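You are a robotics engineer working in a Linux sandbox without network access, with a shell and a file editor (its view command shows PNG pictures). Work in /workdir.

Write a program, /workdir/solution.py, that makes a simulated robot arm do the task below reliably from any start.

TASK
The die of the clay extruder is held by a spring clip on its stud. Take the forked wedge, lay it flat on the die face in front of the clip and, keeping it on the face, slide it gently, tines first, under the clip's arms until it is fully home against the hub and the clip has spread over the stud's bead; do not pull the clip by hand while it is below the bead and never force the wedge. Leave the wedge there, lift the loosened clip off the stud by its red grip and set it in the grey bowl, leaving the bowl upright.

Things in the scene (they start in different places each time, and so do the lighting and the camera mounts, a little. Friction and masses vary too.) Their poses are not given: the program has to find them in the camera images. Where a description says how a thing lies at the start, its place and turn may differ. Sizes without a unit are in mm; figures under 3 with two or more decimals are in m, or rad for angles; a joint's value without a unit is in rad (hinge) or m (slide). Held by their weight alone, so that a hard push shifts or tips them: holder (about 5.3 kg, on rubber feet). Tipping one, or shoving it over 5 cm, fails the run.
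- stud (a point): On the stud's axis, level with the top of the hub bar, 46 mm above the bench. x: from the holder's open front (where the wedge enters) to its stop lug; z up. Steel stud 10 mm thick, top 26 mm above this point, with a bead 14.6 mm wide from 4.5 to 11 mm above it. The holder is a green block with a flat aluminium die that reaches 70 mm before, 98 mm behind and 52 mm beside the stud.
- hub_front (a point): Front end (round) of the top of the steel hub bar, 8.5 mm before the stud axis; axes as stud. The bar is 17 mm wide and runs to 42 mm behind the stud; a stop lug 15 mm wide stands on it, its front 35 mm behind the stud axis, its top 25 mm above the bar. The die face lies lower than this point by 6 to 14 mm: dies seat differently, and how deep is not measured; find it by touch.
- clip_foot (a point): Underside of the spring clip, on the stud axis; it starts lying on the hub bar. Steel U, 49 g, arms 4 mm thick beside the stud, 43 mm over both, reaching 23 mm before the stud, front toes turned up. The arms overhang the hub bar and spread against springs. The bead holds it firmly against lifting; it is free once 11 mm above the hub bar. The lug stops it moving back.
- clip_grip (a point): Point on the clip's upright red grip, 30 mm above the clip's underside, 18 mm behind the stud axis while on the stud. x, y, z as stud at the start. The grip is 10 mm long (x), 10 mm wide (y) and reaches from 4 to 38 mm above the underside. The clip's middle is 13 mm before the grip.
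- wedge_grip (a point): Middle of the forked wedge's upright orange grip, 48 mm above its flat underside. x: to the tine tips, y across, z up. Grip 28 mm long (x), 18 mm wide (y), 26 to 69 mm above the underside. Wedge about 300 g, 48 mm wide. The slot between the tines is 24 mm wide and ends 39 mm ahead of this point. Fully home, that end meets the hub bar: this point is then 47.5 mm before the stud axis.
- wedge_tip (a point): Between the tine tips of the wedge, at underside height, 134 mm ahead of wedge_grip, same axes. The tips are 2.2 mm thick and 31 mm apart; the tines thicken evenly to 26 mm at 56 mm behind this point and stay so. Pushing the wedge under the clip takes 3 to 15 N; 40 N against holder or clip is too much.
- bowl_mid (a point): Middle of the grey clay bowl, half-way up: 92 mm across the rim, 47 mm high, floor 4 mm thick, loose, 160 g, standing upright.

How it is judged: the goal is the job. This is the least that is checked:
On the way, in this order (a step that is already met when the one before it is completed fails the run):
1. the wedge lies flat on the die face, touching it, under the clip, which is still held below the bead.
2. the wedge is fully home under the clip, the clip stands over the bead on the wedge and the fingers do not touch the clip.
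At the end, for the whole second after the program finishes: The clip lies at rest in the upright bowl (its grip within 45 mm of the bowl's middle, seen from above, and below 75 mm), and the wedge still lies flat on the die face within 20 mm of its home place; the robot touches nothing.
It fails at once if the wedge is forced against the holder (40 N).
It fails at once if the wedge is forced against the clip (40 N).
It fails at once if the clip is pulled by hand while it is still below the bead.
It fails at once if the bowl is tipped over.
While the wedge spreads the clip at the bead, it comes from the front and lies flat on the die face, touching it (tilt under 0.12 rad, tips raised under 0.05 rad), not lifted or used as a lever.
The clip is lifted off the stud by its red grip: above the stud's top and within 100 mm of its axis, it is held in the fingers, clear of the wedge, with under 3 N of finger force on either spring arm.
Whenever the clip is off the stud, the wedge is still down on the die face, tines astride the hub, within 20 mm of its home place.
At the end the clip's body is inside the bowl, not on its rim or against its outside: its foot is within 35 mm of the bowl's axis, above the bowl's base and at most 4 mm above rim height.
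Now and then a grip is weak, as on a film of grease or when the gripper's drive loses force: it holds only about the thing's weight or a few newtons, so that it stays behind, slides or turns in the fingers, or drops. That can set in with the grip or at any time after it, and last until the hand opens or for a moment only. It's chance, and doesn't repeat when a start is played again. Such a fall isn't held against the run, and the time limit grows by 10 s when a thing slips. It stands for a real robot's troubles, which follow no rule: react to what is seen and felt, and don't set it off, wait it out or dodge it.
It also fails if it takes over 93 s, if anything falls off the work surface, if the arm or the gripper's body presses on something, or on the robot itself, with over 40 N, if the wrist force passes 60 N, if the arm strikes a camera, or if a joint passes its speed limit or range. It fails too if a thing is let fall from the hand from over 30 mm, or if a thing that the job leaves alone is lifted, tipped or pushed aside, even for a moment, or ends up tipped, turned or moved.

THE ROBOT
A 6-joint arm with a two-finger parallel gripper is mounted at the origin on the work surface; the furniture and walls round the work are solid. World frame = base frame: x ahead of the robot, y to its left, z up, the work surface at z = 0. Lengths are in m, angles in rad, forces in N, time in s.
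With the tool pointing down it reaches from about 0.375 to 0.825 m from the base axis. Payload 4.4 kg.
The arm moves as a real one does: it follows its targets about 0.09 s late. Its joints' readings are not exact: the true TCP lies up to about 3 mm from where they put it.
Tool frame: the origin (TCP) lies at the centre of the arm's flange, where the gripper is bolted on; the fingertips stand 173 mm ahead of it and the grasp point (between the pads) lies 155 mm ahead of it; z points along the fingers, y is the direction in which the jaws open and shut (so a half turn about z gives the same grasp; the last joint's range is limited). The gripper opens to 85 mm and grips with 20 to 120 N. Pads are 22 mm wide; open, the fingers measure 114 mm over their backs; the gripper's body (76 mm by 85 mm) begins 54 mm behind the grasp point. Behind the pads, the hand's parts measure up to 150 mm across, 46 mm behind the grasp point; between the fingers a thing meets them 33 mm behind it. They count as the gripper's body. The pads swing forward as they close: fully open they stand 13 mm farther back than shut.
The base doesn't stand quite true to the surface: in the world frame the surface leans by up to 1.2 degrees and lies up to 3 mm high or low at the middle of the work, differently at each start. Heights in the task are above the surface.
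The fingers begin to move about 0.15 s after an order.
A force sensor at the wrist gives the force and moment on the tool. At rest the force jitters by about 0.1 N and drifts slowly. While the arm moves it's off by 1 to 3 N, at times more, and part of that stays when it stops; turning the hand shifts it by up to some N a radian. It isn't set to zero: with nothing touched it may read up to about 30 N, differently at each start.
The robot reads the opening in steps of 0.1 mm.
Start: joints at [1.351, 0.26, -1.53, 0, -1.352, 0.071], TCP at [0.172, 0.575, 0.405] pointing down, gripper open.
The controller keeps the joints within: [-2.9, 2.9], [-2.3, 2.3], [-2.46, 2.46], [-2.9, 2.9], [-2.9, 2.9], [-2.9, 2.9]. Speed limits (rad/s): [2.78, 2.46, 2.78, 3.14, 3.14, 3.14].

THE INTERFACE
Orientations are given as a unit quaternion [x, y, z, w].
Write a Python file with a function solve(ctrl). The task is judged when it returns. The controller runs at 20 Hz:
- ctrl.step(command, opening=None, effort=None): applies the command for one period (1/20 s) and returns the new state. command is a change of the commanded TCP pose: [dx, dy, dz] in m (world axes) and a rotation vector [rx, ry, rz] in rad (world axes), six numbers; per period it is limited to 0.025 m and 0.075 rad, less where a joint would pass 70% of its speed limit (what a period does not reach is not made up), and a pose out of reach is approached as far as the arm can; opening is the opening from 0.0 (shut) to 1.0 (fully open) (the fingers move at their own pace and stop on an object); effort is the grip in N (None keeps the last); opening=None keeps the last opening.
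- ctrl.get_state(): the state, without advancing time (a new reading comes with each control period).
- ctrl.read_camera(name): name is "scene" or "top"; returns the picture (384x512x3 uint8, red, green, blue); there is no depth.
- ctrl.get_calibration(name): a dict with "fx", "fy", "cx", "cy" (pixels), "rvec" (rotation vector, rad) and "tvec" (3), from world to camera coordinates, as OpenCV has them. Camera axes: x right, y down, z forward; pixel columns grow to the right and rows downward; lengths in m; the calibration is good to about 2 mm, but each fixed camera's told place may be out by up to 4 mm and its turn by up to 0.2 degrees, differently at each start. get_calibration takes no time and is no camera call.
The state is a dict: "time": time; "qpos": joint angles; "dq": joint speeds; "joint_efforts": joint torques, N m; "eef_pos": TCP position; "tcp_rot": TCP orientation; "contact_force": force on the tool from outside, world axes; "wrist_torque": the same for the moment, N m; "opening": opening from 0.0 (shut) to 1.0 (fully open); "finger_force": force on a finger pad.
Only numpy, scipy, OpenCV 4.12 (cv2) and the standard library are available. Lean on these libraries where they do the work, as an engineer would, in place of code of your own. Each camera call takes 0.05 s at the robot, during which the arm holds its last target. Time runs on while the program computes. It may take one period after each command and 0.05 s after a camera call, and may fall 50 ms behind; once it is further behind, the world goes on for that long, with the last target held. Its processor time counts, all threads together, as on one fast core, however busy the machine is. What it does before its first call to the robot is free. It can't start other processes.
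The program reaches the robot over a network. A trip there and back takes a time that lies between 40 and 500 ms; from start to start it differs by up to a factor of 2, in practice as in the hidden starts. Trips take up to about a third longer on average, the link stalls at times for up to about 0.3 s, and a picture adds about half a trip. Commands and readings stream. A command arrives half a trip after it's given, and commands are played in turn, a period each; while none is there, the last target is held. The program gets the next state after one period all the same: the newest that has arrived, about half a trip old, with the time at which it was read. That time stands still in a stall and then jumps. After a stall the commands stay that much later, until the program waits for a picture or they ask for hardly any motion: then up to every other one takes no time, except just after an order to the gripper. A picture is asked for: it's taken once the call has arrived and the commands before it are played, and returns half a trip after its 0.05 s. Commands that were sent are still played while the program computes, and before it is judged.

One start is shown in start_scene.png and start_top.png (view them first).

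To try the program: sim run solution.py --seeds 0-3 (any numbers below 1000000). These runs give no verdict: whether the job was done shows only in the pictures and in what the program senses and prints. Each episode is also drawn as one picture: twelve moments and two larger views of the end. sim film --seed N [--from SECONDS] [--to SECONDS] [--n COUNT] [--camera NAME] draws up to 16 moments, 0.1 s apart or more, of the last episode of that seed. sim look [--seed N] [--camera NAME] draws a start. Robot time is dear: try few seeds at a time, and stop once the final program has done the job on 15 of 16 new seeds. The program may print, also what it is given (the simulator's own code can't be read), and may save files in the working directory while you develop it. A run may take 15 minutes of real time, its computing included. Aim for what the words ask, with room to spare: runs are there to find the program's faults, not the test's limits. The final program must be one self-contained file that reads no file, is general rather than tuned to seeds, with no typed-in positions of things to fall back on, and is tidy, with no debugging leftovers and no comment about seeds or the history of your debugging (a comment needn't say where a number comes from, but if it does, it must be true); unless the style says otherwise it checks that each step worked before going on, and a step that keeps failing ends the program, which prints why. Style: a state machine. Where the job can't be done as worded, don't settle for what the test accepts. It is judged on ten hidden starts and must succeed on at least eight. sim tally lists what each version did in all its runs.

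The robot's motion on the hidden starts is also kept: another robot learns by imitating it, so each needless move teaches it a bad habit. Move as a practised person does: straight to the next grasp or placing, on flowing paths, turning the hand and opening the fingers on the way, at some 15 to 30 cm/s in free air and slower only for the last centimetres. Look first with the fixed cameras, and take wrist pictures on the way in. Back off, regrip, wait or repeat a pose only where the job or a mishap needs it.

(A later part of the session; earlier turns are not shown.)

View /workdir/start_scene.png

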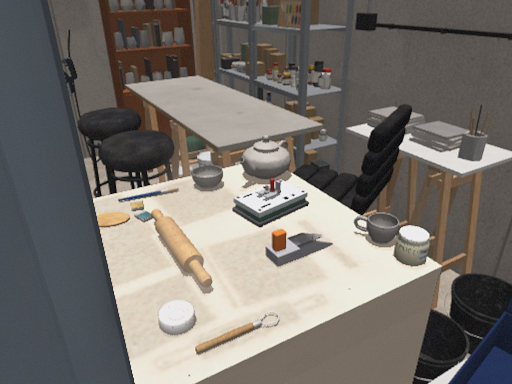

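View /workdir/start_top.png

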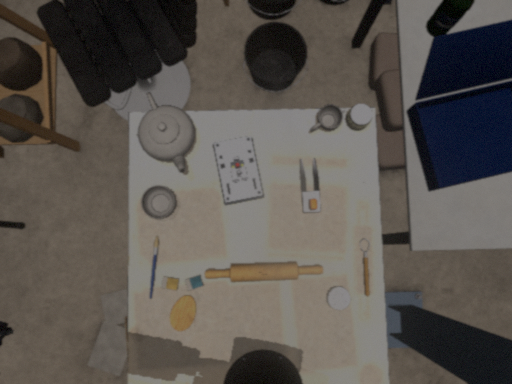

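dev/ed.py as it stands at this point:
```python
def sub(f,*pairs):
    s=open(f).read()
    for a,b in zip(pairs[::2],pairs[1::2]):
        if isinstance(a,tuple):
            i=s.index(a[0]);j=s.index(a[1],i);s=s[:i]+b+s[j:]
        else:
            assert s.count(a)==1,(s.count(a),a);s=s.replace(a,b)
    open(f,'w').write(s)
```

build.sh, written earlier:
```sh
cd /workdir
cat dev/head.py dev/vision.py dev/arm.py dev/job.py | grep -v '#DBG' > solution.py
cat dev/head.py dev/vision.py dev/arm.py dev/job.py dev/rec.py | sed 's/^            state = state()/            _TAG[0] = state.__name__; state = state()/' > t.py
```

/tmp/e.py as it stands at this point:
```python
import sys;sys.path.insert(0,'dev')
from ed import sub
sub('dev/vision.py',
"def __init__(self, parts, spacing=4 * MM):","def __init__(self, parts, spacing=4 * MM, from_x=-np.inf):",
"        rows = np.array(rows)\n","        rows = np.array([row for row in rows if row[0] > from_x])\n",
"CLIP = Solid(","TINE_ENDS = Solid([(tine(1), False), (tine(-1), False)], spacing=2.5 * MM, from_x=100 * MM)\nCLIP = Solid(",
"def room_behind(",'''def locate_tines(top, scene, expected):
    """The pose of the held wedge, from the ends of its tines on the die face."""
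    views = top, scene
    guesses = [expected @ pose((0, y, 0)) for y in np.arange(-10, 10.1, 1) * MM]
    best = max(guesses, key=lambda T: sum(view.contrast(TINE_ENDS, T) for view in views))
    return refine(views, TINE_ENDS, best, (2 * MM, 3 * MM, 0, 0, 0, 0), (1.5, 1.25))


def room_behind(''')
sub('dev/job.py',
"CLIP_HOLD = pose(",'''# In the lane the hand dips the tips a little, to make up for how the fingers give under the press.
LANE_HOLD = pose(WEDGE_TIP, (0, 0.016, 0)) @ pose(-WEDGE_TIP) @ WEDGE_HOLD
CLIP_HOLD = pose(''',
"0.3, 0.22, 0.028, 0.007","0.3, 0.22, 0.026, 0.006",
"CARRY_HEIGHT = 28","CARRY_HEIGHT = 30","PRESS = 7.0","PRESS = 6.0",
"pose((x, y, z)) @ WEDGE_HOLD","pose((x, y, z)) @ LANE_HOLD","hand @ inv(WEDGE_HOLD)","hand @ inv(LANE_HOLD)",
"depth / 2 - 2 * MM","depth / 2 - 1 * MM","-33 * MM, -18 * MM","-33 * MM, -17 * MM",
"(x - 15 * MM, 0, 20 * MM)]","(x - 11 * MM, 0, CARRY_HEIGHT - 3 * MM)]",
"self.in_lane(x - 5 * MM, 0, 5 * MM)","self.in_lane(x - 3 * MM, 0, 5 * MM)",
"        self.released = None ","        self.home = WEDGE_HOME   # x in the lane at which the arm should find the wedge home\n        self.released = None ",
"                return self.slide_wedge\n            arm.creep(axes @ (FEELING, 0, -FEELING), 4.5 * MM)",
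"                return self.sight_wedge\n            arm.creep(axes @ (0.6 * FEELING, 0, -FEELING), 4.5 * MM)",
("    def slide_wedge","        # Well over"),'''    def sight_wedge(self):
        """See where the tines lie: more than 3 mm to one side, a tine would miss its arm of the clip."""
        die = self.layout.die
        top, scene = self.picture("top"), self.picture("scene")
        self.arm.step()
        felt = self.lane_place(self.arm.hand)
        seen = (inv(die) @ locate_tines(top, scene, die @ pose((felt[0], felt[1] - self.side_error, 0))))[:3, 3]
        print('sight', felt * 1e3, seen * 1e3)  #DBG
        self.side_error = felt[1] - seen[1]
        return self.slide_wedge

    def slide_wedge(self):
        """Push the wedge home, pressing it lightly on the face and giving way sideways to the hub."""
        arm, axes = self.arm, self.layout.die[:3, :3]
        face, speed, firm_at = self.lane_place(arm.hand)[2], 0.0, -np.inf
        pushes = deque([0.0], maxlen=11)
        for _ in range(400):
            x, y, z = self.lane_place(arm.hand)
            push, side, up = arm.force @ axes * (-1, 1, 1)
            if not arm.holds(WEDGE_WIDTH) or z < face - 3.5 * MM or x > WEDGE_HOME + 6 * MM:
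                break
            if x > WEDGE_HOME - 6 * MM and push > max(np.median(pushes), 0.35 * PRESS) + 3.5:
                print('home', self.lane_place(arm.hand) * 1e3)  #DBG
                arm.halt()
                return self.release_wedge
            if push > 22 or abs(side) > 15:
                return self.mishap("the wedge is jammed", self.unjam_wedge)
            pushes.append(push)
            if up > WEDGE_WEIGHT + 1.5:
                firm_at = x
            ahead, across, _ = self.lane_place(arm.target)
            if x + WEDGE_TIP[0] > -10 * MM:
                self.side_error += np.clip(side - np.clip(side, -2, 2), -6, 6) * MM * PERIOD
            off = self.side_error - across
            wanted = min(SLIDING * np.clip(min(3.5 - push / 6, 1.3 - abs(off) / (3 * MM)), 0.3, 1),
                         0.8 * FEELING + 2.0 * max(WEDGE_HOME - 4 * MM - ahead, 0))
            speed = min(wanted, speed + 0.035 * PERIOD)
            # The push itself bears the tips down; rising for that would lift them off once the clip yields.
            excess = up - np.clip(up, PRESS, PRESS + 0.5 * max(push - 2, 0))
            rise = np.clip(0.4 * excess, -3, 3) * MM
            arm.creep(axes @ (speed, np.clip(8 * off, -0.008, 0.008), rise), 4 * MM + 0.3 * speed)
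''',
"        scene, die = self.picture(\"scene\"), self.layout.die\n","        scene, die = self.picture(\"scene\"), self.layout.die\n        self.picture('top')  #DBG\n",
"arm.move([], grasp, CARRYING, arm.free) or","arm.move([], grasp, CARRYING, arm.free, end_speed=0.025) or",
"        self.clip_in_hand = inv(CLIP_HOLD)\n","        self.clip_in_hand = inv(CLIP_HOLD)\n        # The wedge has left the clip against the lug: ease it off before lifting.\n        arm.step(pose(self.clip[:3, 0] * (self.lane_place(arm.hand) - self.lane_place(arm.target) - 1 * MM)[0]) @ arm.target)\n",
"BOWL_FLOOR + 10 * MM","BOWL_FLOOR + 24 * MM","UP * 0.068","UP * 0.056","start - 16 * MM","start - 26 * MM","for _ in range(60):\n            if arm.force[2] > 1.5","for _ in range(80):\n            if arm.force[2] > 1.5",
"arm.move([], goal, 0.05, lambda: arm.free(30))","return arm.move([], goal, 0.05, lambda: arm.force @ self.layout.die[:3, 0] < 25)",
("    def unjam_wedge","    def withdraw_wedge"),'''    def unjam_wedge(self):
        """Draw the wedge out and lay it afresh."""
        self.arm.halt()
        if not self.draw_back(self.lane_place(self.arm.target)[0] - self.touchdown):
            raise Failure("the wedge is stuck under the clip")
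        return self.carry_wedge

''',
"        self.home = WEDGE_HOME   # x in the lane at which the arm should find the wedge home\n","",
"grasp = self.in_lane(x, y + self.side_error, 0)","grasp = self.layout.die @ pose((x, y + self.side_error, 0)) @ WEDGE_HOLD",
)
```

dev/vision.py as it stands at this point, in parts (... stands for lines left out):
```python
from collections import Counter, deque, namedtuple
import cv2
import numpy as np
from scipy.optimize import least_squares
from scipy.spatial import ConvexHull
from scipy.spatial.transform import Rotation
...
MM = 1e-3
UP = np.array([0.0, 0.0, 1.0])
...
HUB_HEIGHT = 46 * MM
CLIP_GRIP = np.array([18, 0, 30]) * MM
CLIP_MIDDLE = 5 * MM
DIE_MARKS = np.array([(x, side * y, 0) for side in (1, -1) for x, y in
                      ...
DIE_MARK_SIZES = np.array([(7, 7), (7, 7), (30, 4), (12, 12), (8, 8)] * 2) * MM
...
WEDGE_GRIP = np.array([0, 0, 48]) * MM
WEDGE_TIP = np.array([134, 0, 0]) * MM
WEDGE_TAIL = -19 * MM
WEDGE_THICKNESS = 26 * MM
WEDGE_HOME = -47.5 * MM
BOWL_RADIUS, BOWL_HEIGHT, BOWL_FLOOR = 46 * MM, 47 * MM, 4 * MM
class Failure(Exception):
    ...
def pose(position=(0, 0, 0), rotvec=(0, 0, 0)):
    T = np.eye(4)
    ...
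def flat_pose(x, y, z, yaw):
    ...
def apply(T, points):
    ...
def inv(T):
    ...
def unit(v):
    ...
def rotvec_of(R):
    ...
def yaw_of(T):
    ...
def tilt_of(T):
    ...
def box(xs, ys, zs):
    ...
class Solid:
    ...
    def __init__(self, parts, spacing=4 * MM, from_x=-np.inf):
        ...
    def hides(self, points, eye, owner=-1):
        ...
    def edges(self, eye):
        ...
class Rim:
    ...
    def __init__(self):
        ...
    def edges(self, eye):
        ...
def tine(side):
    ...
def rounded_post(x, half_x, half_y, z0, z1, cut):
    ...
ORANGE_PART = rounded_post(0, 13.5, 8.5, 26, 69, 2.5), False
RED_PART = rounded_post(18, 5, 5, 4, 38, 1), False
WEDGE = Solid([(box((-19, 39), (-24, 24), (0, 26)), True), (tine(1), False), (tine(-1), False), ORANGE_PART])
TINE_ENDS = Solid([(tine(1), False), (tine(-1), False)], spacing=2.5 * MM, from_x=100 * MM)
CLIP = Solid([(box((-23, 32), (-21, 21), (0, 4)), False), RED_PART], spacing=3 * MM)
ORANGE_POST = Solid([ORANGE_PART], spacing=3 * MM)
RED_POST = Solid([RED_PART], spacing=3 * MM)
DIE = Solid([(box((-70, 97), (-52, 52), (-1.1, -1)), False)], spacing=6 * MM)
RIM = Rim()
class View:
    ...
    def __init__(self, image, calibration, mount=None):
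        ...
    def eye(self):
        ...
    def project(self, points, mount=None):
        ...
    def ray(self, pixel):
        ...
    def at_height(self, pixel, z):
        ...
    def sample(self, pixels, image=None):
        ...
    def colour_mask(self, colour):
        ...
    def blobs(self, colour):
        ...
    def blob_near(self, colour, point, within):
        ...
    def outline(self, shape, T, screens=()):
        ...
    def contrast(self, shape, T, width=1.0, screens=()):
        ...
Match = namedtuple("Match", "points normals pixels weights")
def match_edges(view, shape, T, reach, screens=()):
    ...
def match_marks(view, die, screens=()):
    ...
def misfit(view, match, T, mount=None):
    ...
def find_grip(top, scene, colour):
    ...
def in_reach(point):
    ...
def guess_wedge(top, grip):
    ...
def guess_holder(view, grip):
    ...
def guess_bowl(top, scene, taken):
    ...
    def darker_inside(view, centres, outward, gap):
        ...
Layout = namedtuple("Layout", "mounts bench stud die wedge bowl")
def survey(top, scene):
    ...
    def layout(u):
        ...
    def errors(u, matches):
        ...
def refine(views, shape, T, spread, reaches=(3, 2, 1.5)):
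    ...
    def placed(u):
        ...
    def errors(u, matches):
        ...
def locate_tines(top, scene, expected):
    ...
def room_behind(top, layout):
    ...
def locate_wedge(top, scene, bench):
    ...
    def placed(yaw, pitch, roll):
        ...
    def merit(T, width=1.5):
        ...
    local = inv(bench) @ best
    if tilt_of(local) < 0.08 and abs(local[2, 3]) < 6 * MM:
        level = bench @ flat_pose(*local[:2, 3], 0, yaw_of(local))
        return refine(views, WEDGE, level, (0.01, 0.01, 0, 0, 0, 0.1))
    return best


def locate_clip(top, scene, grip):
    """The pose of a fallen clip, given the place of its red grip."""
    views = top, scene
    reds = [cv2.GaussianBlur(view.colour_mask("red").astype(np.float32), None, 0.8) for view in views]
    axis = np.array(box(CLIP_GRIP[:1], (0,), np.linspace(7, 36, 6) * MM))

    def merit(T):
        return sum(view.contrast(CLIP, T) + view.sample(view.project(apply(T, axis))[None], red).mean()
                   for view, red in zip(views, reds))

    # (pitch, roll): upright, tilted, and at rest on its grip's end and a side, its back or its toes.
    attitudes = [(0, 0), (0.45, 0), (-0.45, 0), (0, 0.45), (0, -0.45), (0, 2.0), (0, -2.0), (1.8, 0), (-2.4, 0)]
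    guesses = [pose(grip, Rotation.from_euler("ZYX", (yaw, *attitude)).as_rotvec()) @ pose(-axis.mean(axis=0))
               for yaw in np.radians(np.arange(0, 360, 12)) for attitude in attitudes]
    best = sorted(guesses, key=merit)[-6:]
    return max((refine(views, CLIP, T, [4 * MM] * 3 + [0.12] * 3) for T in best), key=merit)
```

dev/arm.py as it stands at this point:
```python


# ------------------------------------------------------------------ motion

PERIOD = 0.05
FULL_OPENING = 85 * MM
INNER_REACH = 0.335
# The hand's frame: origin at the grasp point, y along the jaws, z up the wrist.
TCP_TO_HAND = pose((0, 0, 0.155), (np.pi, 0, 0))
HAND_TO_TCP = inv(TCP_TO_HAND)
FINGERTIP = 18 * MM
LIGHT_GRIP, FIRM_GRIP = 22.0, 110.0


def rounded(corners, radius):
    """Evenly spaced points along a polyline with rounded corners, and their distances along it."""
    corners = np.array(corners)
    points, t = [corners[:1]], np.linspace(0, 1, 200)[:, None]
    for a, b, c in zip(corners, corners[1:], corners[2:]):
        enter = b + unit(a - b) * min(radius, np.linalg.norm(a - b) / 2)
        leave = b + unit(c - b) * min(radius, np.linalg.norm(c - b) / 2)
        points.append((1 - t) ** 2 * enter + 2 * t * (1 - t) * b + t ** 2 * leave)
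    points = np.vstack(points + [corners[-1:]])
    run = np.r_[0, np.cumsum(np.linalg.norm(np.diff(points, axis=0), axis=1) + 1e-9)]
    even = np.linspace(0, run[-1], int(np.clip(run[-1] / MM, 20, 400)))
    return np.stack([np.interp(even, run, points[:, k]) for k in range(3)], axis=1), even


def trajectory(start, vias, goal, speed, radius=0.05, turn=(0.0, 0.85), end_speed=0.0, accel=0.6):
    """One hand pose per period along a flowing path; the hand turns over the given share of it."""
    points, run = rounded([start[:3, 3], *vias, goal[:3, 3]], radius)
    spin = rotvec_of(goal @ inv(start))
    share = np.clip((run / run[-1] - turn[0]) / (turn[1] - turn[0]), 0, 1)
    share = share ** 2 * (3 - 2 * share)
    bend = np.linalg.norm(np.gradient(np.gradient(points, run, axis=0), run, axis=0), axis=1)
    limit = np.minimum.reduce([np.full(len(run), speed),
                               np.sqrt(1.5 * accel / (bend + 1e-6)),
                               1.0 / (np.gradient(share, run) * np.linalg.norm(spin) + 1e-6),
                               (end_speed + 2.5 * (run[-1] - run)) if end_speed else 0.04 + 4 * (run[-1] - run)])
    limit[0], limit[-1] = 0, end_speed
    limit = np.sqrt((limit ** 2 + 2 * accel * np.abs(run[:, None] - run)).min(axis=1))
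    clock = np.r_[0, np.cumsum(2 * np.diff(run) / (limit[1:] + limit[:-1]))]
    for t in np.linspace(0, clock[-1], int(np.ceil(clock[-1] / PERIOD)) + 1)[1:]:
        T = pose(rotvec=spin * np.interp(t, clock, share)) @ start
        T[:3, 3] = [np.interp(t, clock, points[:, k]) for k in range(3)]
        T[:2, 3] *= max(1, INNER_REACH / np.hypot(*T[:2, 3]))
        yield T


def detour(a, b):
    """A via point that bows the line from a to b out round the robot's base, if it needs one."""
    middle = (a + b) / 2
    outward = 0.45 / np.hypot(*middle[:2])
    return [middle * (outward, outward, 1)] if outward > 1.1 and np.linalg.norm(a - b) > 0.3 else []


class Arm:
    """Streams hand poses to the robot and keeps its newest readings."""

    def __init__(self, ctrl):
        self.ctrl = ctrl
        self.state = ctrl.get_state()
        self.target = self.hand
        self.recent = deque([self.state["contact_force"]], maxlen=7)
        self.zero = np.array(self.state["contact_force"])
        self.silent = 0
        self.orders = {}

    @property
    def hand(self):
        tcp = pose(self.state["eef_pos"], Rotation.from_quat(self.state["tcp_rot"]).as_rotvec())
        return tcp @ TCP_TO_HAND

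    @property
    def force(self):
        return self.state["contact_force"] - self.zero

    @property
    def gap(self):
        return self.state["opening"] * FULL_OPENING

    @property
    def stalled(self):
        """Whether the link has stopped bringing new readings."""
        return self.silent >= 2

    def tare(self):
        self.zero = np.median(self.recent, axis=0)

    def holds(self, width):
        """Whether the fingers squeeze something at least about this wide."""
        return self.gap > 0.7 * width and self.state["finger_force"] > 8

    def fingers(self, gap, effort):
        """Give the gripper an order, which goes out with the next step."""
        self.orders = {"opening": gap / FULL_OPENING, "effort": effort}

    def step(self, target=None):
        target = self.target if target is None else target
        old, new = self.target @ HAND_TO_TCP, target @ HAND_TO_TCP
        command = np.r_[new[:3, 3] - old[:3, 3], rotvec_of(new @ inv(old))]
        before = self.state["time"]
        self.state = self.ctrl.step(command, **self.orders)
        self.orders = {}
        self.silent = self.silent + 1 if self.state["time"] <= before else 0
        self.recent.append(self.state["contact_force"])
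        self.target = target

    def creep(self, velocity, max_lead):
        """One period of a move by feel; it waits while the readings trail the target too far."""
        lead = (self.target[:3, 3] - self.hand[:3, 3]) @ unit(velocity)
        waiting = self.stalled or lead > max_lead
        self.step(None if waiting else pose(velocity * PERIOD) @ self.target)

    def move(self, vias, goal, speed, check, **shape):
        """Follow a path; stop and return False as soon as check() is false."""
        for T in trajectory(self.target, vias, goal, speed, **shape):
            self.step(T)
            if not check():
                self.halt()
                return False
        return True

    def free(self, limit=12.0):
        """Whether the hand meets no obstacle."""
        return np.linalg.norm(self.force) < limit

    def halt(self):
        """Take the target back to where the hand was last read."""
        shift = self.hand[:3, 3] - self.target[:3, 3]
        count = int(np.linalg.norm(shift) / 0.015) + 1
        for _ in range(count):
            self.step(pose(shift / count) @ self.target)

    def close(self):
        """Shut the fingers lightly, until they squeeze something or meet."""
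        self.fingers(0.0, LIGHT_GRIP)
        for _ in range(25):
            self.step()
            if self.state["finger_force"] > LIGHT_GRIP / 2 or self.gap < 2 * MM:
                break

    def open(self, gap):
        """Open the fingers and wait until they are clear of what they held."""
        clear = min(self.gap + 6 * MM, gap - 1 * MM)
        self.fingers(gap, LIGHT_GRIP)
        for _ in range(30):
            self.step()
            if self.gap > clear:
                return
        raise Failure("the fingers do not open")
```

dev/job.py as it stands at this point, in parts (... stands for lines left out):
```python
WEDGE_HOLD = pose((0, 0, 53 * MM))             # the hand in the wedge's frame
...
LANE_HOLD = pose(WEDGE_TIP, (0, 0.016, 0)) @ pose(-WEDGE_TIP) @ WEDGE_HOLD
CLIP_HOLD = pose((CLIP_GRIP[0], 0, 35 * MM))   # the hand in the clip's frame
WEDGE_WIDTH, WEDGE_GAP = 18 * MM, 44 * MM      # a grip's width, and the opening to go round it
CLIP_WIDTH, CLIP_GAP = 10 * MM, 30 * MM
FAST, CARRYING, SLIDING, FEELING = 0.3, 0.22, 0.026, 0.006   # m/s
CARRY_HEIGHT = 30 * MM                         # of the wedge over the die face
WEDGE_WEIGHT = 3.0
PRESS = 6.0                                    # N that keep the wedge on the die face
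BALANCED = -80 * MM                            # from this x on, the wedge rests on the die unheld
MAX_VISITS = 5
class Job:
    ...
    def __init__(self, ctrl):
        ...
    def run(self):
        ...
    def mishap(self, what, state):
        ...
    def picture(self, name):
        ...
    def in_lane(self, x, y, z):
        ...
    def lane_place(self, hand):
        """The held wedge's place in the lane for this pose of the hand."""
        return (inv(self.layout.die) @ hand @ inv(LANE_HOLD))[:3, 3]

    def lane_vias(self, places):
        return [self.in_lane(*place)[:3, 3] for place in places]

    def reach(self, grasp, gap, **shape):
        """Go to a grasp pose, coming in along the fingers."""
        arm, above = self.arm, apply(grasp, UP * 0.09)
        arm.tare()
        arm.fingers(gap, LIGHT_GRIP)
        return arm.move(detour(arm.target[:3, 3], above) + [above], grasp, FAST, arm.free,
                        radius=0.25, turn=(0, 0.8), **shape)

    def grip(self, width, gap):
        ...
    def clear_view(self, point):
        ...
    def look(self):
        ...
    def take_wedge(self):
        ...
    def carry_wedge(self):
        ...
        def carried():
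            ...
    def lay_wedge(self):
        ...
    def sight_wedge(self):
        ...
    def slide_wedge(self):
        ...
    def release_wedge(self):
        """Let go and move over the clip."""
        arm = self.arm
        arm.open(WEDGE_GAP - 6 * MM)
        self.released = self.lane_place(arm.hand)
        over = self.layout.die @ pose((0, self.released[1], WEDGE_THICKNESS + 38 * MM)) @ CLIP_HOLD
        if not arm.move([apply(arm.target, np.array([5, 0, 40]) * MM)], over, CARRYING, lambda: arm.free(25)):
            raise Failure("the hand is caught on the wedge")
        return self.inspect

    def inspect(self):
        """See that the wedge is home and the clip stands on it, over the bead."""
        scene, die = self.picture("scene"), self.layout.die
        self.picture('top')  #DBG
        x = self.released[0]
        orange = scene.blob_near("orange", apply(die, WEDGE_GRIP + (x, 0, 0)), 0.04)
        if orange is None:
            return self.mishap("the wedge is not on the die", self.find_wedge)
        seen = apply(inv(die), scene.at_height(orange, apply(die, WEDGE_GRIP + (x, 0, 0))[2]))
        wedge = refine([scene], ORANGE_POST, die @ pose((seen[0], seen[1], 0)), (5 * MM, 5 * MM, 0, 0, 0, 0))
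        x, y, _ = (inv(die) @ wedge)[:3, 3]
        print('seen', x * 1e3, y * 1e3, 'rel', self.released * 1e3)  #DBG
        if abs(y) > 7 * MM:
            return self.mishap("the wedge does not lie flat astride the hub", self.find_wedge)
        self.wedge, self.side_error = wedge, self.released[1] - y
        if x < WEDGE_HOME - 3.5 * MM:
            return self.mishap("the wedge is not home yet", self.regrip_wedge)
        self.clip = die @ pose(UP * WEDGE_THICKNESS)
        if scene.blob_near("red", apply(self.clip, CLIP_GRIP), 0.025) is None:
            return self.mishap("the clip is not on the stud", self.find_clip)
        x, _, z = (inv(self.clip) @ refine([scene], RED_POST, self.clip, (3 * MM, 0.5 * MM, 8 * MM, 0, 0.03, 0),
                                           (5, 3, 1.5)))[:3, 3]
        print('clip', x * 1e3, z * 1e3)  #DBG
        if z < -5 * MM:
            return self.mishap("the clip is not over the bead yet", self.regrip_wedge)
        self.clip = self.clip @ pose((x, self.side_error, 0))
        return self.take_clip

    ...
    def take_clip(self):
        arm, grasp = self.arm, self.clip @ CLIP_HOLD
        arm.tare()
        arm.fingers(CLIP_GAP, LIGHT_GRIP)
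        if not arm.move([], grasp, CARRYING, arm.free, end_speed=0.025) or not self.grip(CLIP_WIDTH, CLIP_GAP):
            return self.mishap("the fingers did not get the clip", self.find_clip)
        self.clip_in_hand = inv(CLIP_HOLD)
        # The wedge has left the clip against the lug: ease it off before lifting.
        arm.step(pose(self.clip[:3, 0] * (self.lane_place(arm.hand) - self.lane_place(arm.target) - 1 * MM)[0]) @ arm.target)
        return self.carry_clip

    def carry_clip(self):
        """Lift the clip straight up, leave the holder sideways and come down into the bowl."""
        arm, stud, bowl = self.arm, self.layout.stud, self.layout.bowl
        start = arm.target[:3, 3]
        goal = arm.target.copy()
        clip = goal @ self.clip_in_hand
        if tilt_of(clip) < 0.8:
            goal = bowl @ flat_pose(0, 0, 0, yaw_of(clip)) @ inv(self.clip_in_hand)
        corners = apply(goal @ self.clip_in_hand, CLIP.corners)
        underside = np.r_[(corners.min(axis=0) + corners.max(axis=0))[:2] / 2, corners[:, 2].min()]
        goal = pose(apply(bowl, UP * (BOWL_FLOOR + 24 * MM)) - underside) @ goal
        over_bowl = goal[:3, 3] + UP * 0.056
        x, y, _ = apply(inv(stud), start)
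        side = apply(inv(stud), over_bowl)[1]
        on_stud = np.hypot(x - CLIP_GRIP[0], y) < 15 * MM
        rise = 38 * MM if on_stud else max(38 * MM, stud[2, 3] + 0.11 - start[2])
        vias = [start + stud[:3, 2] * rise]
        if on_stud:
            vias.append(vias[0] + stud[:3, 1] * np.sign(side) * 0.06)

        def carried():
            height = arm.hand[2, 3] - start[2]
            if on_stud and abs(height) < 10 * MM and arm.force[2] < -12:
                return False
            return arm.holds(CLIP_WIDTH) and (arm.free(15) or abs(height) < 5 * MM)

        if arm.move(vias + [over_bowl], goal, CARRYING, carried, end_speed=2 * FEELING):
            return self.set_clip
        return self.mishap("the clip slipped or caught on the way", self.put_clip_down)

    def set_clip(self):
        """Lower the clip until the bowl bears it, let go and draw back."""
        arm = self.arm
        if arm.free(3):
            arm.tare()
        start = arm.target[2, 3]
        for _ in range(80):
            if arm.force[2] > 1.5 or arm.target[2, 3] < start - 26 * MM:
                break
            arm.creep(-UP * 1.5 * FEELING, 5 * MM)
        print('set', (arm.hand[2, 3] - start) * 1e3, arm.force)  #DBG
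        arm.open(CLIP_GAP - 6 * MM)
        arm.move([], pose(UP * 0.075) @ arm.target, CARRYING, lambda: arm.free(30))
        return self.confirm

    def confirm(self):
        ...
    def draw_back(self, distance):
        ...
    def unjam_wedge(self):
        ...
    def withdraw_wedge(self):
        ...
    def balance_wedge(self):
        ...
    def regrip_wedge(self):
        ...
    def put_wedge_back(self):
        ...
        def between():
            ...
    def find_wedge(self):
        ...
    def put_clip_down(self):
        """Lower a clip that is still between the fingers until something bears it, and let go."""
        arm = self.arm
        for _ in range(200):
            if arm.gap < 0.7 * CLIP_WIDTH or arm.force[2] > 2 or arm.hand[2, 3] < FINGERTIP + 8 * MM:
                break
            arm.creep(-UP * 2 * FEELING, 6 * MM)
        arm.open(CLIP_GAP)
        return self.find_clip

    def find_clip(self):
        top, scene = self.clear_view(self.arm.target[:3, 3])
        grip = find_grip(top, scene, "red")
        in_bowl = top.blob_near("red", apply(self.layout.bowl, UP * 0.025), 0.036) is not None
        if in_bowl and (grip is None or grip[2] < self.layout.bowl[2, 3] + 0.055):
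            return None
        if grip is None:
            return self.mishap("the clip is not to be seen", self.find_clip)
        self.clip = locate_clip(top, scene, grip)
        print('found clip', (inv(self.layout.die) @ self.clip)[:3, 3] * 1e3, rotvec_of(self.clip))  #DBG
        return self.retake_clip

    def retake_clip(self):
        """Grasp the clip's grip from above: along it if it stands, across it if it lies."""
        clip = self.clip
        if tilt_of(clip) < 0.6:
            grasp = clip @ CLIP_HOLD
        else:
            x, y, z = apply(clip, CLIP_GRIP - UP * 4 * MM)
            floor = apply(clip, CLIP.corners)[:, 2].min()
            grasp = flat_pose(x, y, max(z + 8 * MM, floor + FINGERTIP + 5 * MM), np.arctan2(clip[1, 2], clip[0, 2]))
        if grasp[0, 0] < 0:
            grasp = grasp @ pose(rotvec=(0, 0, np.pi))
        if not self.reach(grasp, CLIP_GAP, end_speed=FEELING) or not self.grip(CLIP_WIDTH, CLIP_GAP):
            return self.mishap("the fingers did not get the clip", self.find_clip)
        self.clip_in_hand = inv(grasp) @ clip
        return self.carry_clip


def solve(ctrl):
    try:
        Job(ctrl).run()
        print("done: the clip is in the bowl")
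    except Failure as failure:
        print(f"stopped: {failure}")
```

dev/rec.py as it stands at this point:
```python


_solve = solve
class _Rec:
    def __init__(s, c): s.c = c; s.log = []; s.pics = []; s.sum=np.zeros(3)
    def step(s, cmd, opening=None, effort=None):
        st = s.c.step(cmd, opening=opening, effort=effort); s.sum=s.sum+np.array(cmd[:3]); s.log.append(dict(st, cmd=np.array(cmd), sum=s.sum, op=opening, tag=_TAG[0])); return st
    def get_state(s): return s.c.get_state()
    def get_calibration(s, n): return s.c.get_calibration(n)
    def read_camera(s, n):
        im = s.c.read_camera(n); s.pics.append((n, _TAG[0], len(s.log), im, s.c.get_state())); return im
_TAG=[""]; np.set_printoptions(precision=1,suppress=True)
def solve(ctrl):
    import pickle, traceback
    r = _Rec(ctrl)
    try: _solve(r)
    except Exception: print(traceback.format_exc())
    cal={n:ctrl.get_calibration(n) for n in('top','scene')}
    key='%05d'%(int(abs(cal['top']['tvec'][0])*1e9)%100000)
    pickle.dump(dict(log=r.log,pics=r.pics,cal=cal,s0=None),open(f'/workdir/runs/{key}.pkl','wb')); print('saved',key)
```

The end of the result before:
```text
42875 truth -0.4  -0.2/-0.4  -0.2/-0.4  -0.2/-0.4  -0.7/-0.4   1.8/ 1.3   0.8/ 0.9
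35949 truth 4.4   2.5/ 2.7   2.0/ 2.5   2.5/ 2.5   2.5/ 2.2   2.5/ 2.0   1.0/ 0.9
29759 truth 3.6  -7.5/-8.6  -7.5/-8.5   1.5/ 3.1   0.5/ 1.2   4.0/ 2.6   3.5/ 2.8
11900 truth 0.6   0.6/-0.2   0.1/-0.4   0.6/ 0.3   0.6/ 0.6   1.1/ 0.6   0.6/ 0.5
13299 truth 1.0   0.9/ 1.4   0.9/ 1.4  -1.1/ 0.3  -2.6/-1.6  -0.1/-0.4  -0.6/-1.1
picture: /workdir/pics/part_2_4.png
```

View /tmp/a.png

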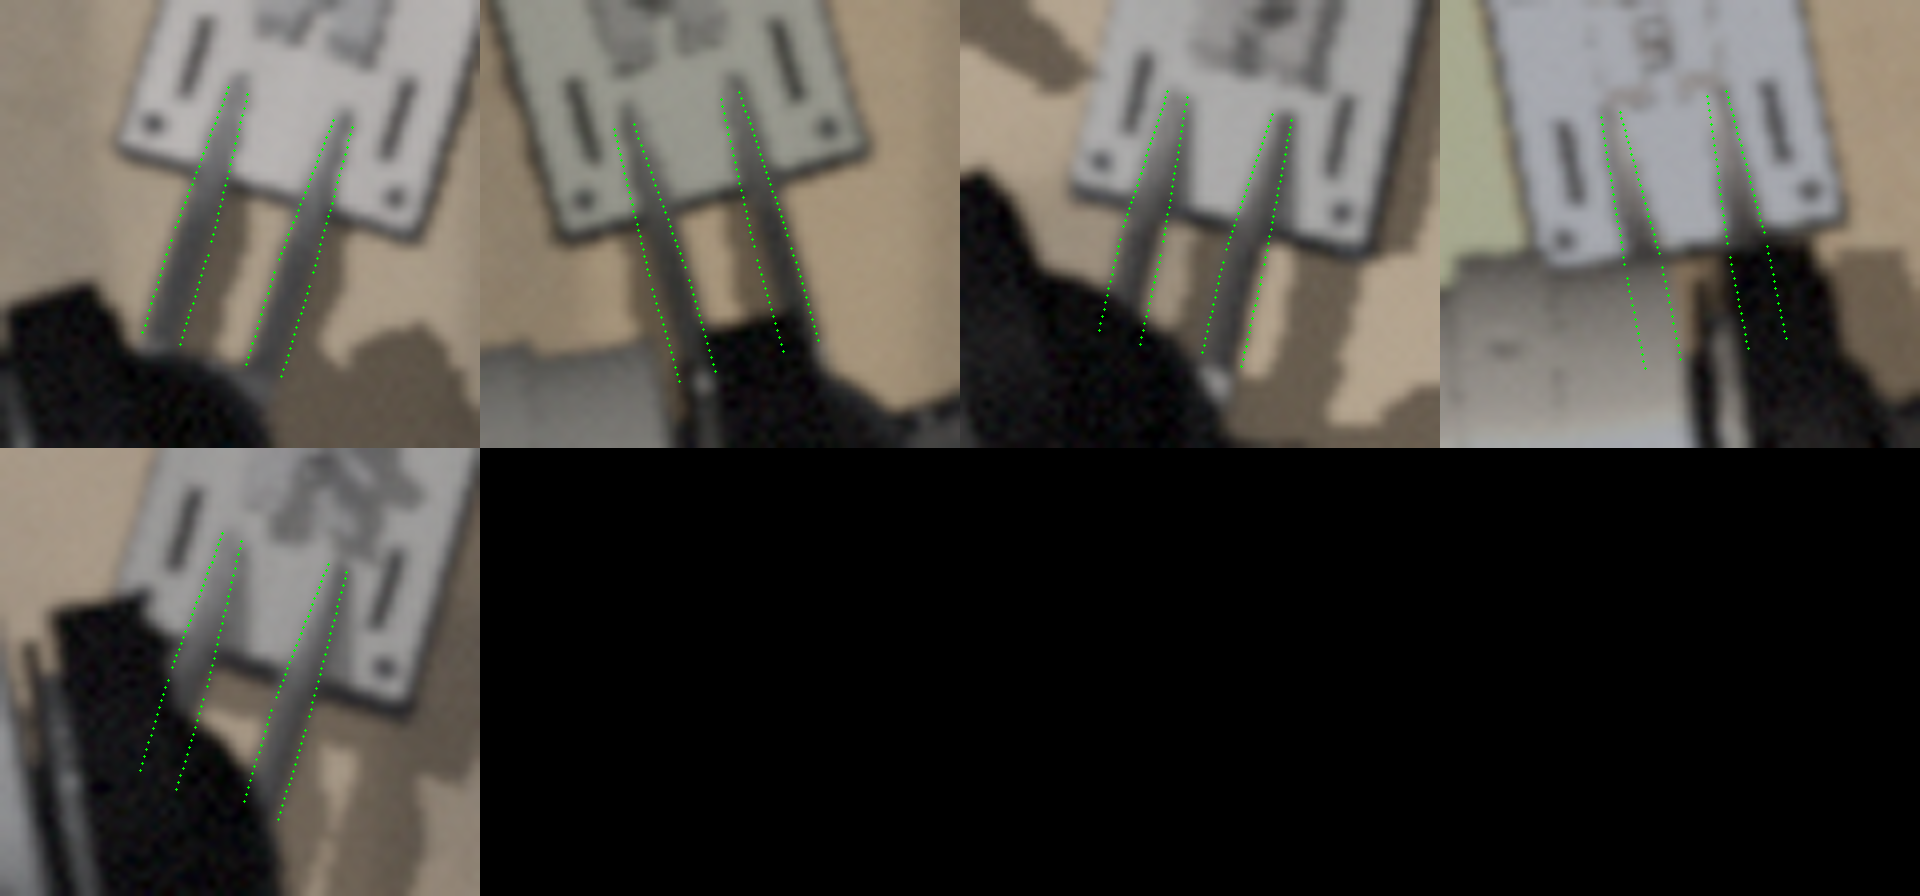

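```bash
cd /workdir; cat > /tmp/e.py <<'E'
import sys;sys.path.insert(0,'dev')
from ed import sub
sub('dev/vision.py',
"def __init__(self, parts, spacing=4 * MM, from_x=-np.inf):","def __init__(self, parts, spacing=4 * MM):",
"        rows = np.array([row for row in rows if row[0] > from_x])\n","        rows = np.array(rows)\n",
"TINE_ENDS = Solid([(tine(1), False), (tine(-1), False)], spacing=2.5 * MM, from_x=100 * MM)\n","TINES = Solid([(tine(1), False), (tine(-1), False)], spacing=3 * MM)\n",
("def locate_tines","def room_behind"),'''def locate_tines(top, scene, expected):
    """The pose of the held wedge on the die face, from its tines; the hand hides the rest."""
    views = top, scene

    def merit(y):
        return sum(view.contrast(TINES, expected @ pose((0, y, 0))) for view in views) - 0.003 * (y / MM) ** 2 / 2

    best = max(np.arange(-9, 9.1, 0.5) * MM, key=merit)
    return refine(views, TINES, expected @ pose((0, best, 0)), (1 * MM, 3 * MM, 0, 0, 0, 0), (1.5, 1.25))


''',
"def locate_clip(top, scene, grip):\n    \"\"\"The pose of a fallen clip, given the place of its red grip.\"\"\"",
"def locate_clip(top, scene, grip, before):\n    \"\"\"The pose of a fallen clip, given the place of its red grip and its pose before the fall.\"\"\"",
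'''        return sum(view.contrast(CLIP, T) + view.sample(view.project(apply(T, axis))[None], red).mean()
                   for view, red in zip(views, reds))''',
'''        seen = sum(view.contrast(CLIP, T) + view.sample(view.project(apply(T, axis))[None], red).mean()
                   for view, red in zip(views, reds))
        return seen + 0.08 * T[:3, 0] @ before[:3, 0]''')
sub('dev/arm.py',
'''        """Shut the fingers lightly, until they squeeze something or meet."""
''','''        """Once the hand has arrived, shut the fingers lightly until they squeeze something or meet."""
        for _ in range(10):
            if np.linalg.norm(self.hand[:3, 3] - self.target[:3, 3]) < 2.2 * MM:
                break
            self.step()
''',
"FINGERTIP = 18 * MM\n","FINGERTIP = 18 * MM\n",
"def rounded(corners",'''def hand_outline(gap):
    """Points on the outside of the fingers and the gripper's body, in the hand's frame."""
    half = gap / 2 / MM
    layers = ((11, half + 9, -18), (11, half + 12, 0), (12, half + 16, 18), (19, half + 35, 32),
              (19, half + 50, 46), (38, 62, 56))
    return np.array([point for x, y, z in layers
                     for point in box((-x, 0, x), (-y, -(y + half) / 2, -half, half, (y + half) / 2, y), (z,))]) * MM


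def rounded(corners''')
sub('dev/job.py',
("        # The wedge has left the clip against","        return self.carry_clip"),"",
"self.in_lane(x - 3 * MM, 0, 5 * MM)","self.in_lane(x - 3 * MM, 0, 4 * MM)",
"z < face - 3.5 * MM","z < face - 2.5 * MM",
"die @ pose((felt[0], felt[1] - self.side_error, 0))","die @ pose((felt[0], felt[1] - self.side_error, 0))",
("        over = self.layout.die @ pose((0, self.rel","    def inspect"),'''        if not arm.move([apply(arm.target, np.array([5, 0, 40]) * MM)], self.over_clip(), CARRYING,
                        lambda: arm.free(25), accel=0.4):
            raise Failure("the hand is caught on the wedge")
        return self.inspect

''',
"    def reach(self",'''    def over_clip(self):
        """The hand's pose over the raised clip, high enough for the scene camera to see beneath it."""
        return self.layout.die @ pose((0, self.side_error, WEDGE_THICKNESS + 38 * MM)) @ CLIP_HOLD

    def clearance(self, hand, gap):
        """How far the hand at this pose keeps from the holder, the wedge on it and the bowl."""
        points = apply(hand, hand_outline(gap))
        on_die, in_bowl = (apply(inv(T), points) / MM for T in (self.layout.die, self.layout.bowl))
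        blocks = (((-76, -58, -50), (104, 58, 0)), ((-67, -27, 0), (60, 27, 26)), ((-62, -12, 26), (-33, 12, 69)))
        gaps = [np.maximum(low - on_die, on_die - high).max(axis=1) for low, high in np.array(blocks)]
        gaps.append(np.maximum(np.hypot(in_bowl[:, 0], in_bowl[:, 1]) - BOWL_RADIUS / MM,
                               in_bowl[:, 2] - BOWL_HEIGHT / MM))
        return np.min(gaps) * MM

    def reach(self''',
'''apply(self.clip, CLIP_GRIP), 0.025) is None:
            return self.mishap("the clip is not on the stud", self.find_clip)''','''apply(self.clip, CLIP_GRIP - UP * 9 * MM), 7 * MM) is None:
            return self.mishap("the clip does not stand upright on the wedge", self.find_clip)''',
"rise = 38 * MM if on_stud else max(38 * MM, stud[2, 3] + 0.11 - start[2])","rise = 46 * MM if on_stud else max(46 * MM, stud[2, 3] + 0.12 - start[2])",
"vias.append(vias[0] + stud[:3, 1] * np.sign(side) * 0.06)","vias.append(vias[0] + stud[:3, 1] * np.sign(side) * 0.04)",
"carried, end_speed=2 * FEELING)","carried, end_speed=1.5 * FEELING, accel=0.4)",
"BOWL_FLOOR + 24 * MM","BOWL_FLOOR + 26 * MM","start - 26 * MM","start - 28 * MM","-UP * 1.5 * FEELING, 5 * MM","-UP * 1.2 * FEELING, 5 * MM","range(80):\n            if arm.force[2] > 1.5","range(100):\n            if arm.force[2] > 1.3",
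'''        arm.open(CLIP_GAP)
        return self.find_clip
''','''        arm.open(CLIP_GAP)
        over = self.over_clip()
        if np.linalg.norm((arm.target - over)[:2, 3]) < 12 * MM and arm.move([], over, CARRYING, arm.free):
            return self.inspect
        return self.find_clip
''',
"locate_clip(top, scene, grip)\n","locate_clip(top, scene, grip, self.clip)\n        x, y, z = (inv(self.layout.stud) @ self.clip)[:3, 3]\n        if np.hypot(x, y) < 10 * MM and z < 8 * MM:\n            raise Failure(\"the clip is caught below the bead and must not be pulled\")\n",
("    def retake_clip","def solve("),'''    def retake_clip(self):
        """Grasp the clip's grip from above, along it if it stands and across it if it lies."""
        arm, clip, gap = self.arm, self.clip, CLIP_GAP - 4 * MM
        if tilt_of(clip) < 0.6:
            plain, turns = clip @ CLIP_HOLD, np.radians((0, 90, 180, 270))
        else:
            x, y, z = apply(clip, CLIP_GRIP - UP * 4 * MM)
            floor = apply(clip, CLIP.corners)[:, 2].min()
            plain = flat_pose(x, y, max(z + 8 * MM, floor + FINGERTIP + 5 * MM), np.arctan2(clip[1, 2], clip[0, 2]))
            turns = (0, np.pi)
        pads = pose(-UP * 10 * MM)
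        grasps = [plain @ pads @ pose(rotvec=(0, 0, turn)) @ pose(rotvec=(0, lean, 0)) @ inv(pads)
                  for turn in turns for lean in (0, -0.3, 0.3)]
        grasp = max((T for T in grasps if T[0, 0] > -0.2),
                    key=lambda T: min(self.clearance(T, gap), 10 * MM) + (T[0, 0] - 8 * tilt_of(inv(plain) @ T)) * MM)
        print('clear', self.clearance(grasp, gap) * 1e3, rotvec_of(grasp))  #DBG
        if self.clearance(grasp, gap) < -1 * MM:
            raise Failure("the clip lies where the fingers cannot get at its grip")
        arrived = self.reach(grasp @ pose(UP * 28 * MM), gap, end_speed=2.5 * FEELING)
        arm.tare()
        if not (arrived and arm.move([], grasp, 2.5 * FEELING, lambda: arm.free(4)) and self.grip(CLIP_WIDTH, gap)):
            return self.mishap("the fingers did not get the clip", self.find_clip)
        self.clip_in_hand = inv(grasp) @ clip
        return self.carry_clip


''',
"goal = bowl @ flat_pose(0, 0, 0, yaw_of(clip)) @ inv(self.clip_in_hand)","goal = bowl @ flat_pose(0, 0, 0, yaw_of(clip)) @ inv(self.clip_in_hand)",
)
E
python3 /tmp/e.py; cat > dev/rec.py <<'E'


import pickle, traceback
_solve = solve
_TAG=['']; np.set_printoptions(precision=2,suppress=True)
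class _Rec:
    def __init__(s, c):
        s.c = c; s.log = []; s.pics = []; s.sum=np.zeros(3); s.cal={n:c.get_calibration(n) for n in('top','scene')}
        s.key='%05d'%(int(abs(s.cal['top']['tvec'][0])*1e9)%100000); print('key',s.key)
    def save(s): pickle.dump(dict(log=s.log,pics=s.pics,cal=s.cal),open(f'/workdir/runs/{s.key}.pkl','wb'))
    def step(s, cmd, opening=None, effort=None):
        if '_inject' in globals(): opening, effort = _inject(s, opening, effort)
        st = s.c.step(cmd, opening=opening, effort=effort); s.sum=s.sum+np.array(cmd[:3]); s.log.append(dict(st, cmd=np.array(cmd), sum=s.sum, op=opening, tag=_TAG[0]))
        if len(s.log)%20==0: s.save()
        return st
    def get_state(s): return s.c.get_state()
    def get_calibration(s, n): return s.c.get_calibration(n)
    def read_camera(s, n):
        im = s.c.read_camera(n); s.pics.append((n, _TAG[0], len(s.log), im, s.c.get_state())); return im
def solve(ctrl):
    r = _Rec(ctrl)
    try: _solve(r)
    except Exception: print(traceback.format_exc())
    finally: r.save()
E
sh dev/build.sh; sim run t.py --seeds 1,3,4,5,6,7
```

```text
seed 1: ran (21.84 s, 0.38 s of it while the program computed)
  peaks (forces smoothed over 0.04 s; joint_speed as a share of its limit): {'wrist_N': 15.96, 'joint_speed': 0.33}
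  printed:
    key 35949
    touch [-162.17    0.19    1.31] -26.158456352129974
    sight [-162.32    0.22   -0.6 ] [-161.08    3.55    0.  ]
    home [-51.58  -3.36  -0.6 ]
    seen -46.98235772859005 1.396354467846514 rel [-51.66  -3.33  -0.66]
    clip 0.28554807892167133 -0.5635266481020251
    set -0.0586398070986649 [-0.23 -0.71  2.34]
    done: the clip is in the bowl
seed 3: ran (25.37 s, 0.38 s of it while the program computed)
  peaks (forces smoothed over 0.04 s; joint_speed as a share of its limit): {'wrist_N': 12.37, 'joint_speed': 0.26}
  printed:
    key 08561
    touch [-165.93    0.1    -1.48] -33.0
    sight [-165.09    0.01   -2.57] [-166.35    0.6     0.  ]
    home [-47.97  -0.39  -1.97]
    seen -47.71512969556768 -0.046593991265608814 rel [-47.95  -0.41  -2.  ]
    clip 0.5377058352505903 -1.499207925876371
    set -5.222266038793041 [-0.12  0.34  1.85]
    done: the clip is in the bowl
seed 4: ran (22.67 s, 0.38 s of it while the program computed)
  peaks (forces smoothed over 0.04 s; joint_speed as a share of its limit): {'wrist_N': 14.43, 'joint_speed': 0.24}
  printed:
    key 04669
    touch [-166.63    0.23   -0.37] -33.0
    sight [-165.65    0.29   -1.64] [-165.17    0.41    0.  ]
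    home [-48.18  -0.05  -1.25]
    seen -47.28199050296744 1.4603046041686552 rel [-48.2   -0.09  -1.34]
    clip 0.6765236130956698 -1.3691992696187176
    set -1.0782513822257256 [-0.46 -0.36  1.43]
    done: the clip is in the bowl
seed 5: ran (22.97 s, 0.42 s of it while the program computed)
  peaks (forces smoothed over 0.04 s; joint_speed as a share of its limit): {'wrist_N': 13.85, 'joint_speed': 0.24}
  printed:
    key 50261
    touch [-166.45    0.32   -0.71] -33.0
    sight [-165.41    0.33   -1.95] [-165.83    2.03    0.  ]
    home [-47.51  -1.81  -1.59]
    seen -46.45890326189084 1.1925616111741477 rel [-47.4   -1.87  -1.68]
    clip 0.16779884215523122 -2.5785322641689867
    set -1.909884083151521 [-0.05 -1.01  1.34]
    done: the clip is in the bowl
seed 6: ran (23.1 s, 0.38 s of it while the program computed)
  peaks (forces smoothed over 0.04 s; joint_speed as a share of its limit): {'wrist_N': 14.66, 'joint_speed': 0.35}
  printed:
    key 91814
    touch [-167.38    0.1     0.23] -33.0
    sight [-166.46    0.22   -0.51] [-165.37    0.8    -0.  ]
    home [-48.59  -0.54  -0.98]
    seen -47.396884684660414 1.4161393703839704 rel [-48.59  -0.66  -1.11]
    clip 0.2388791207761365 -1.5592254484623895
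    set -0.9847564945090759 [-0.63 -0.42  1.33]
    done: the clip is in the bowl
seed 7: stopped at 4.83 s: the force at the wrist passed 60 N (4.83 s, 0.41 s of it while the program computed)
  peaks (forces smoothed over 0.04 s; joint_speed as a share of its limit): {'wrist_N': 63.07, 'joint_speed': 0.21}
  printed:
    key 44549
    4.5 s: the wedge slipped on the way
seed 1 drawn, picture: /workdir/pics/film_27_1.png
seed 3 drawn, picture: /workdir/pics/film_27_3.png
seed 4 drawn, picture: /workdir/pics/film_27_4.png
seed 5 drawn, picture: /workdir/pics/film_27_5.png
seed 6 drawn, picture: /workdir/pics/film_27_6.png
seed 7 drawn, picture: /workdir/pics/film_27_7.png
6 run
```

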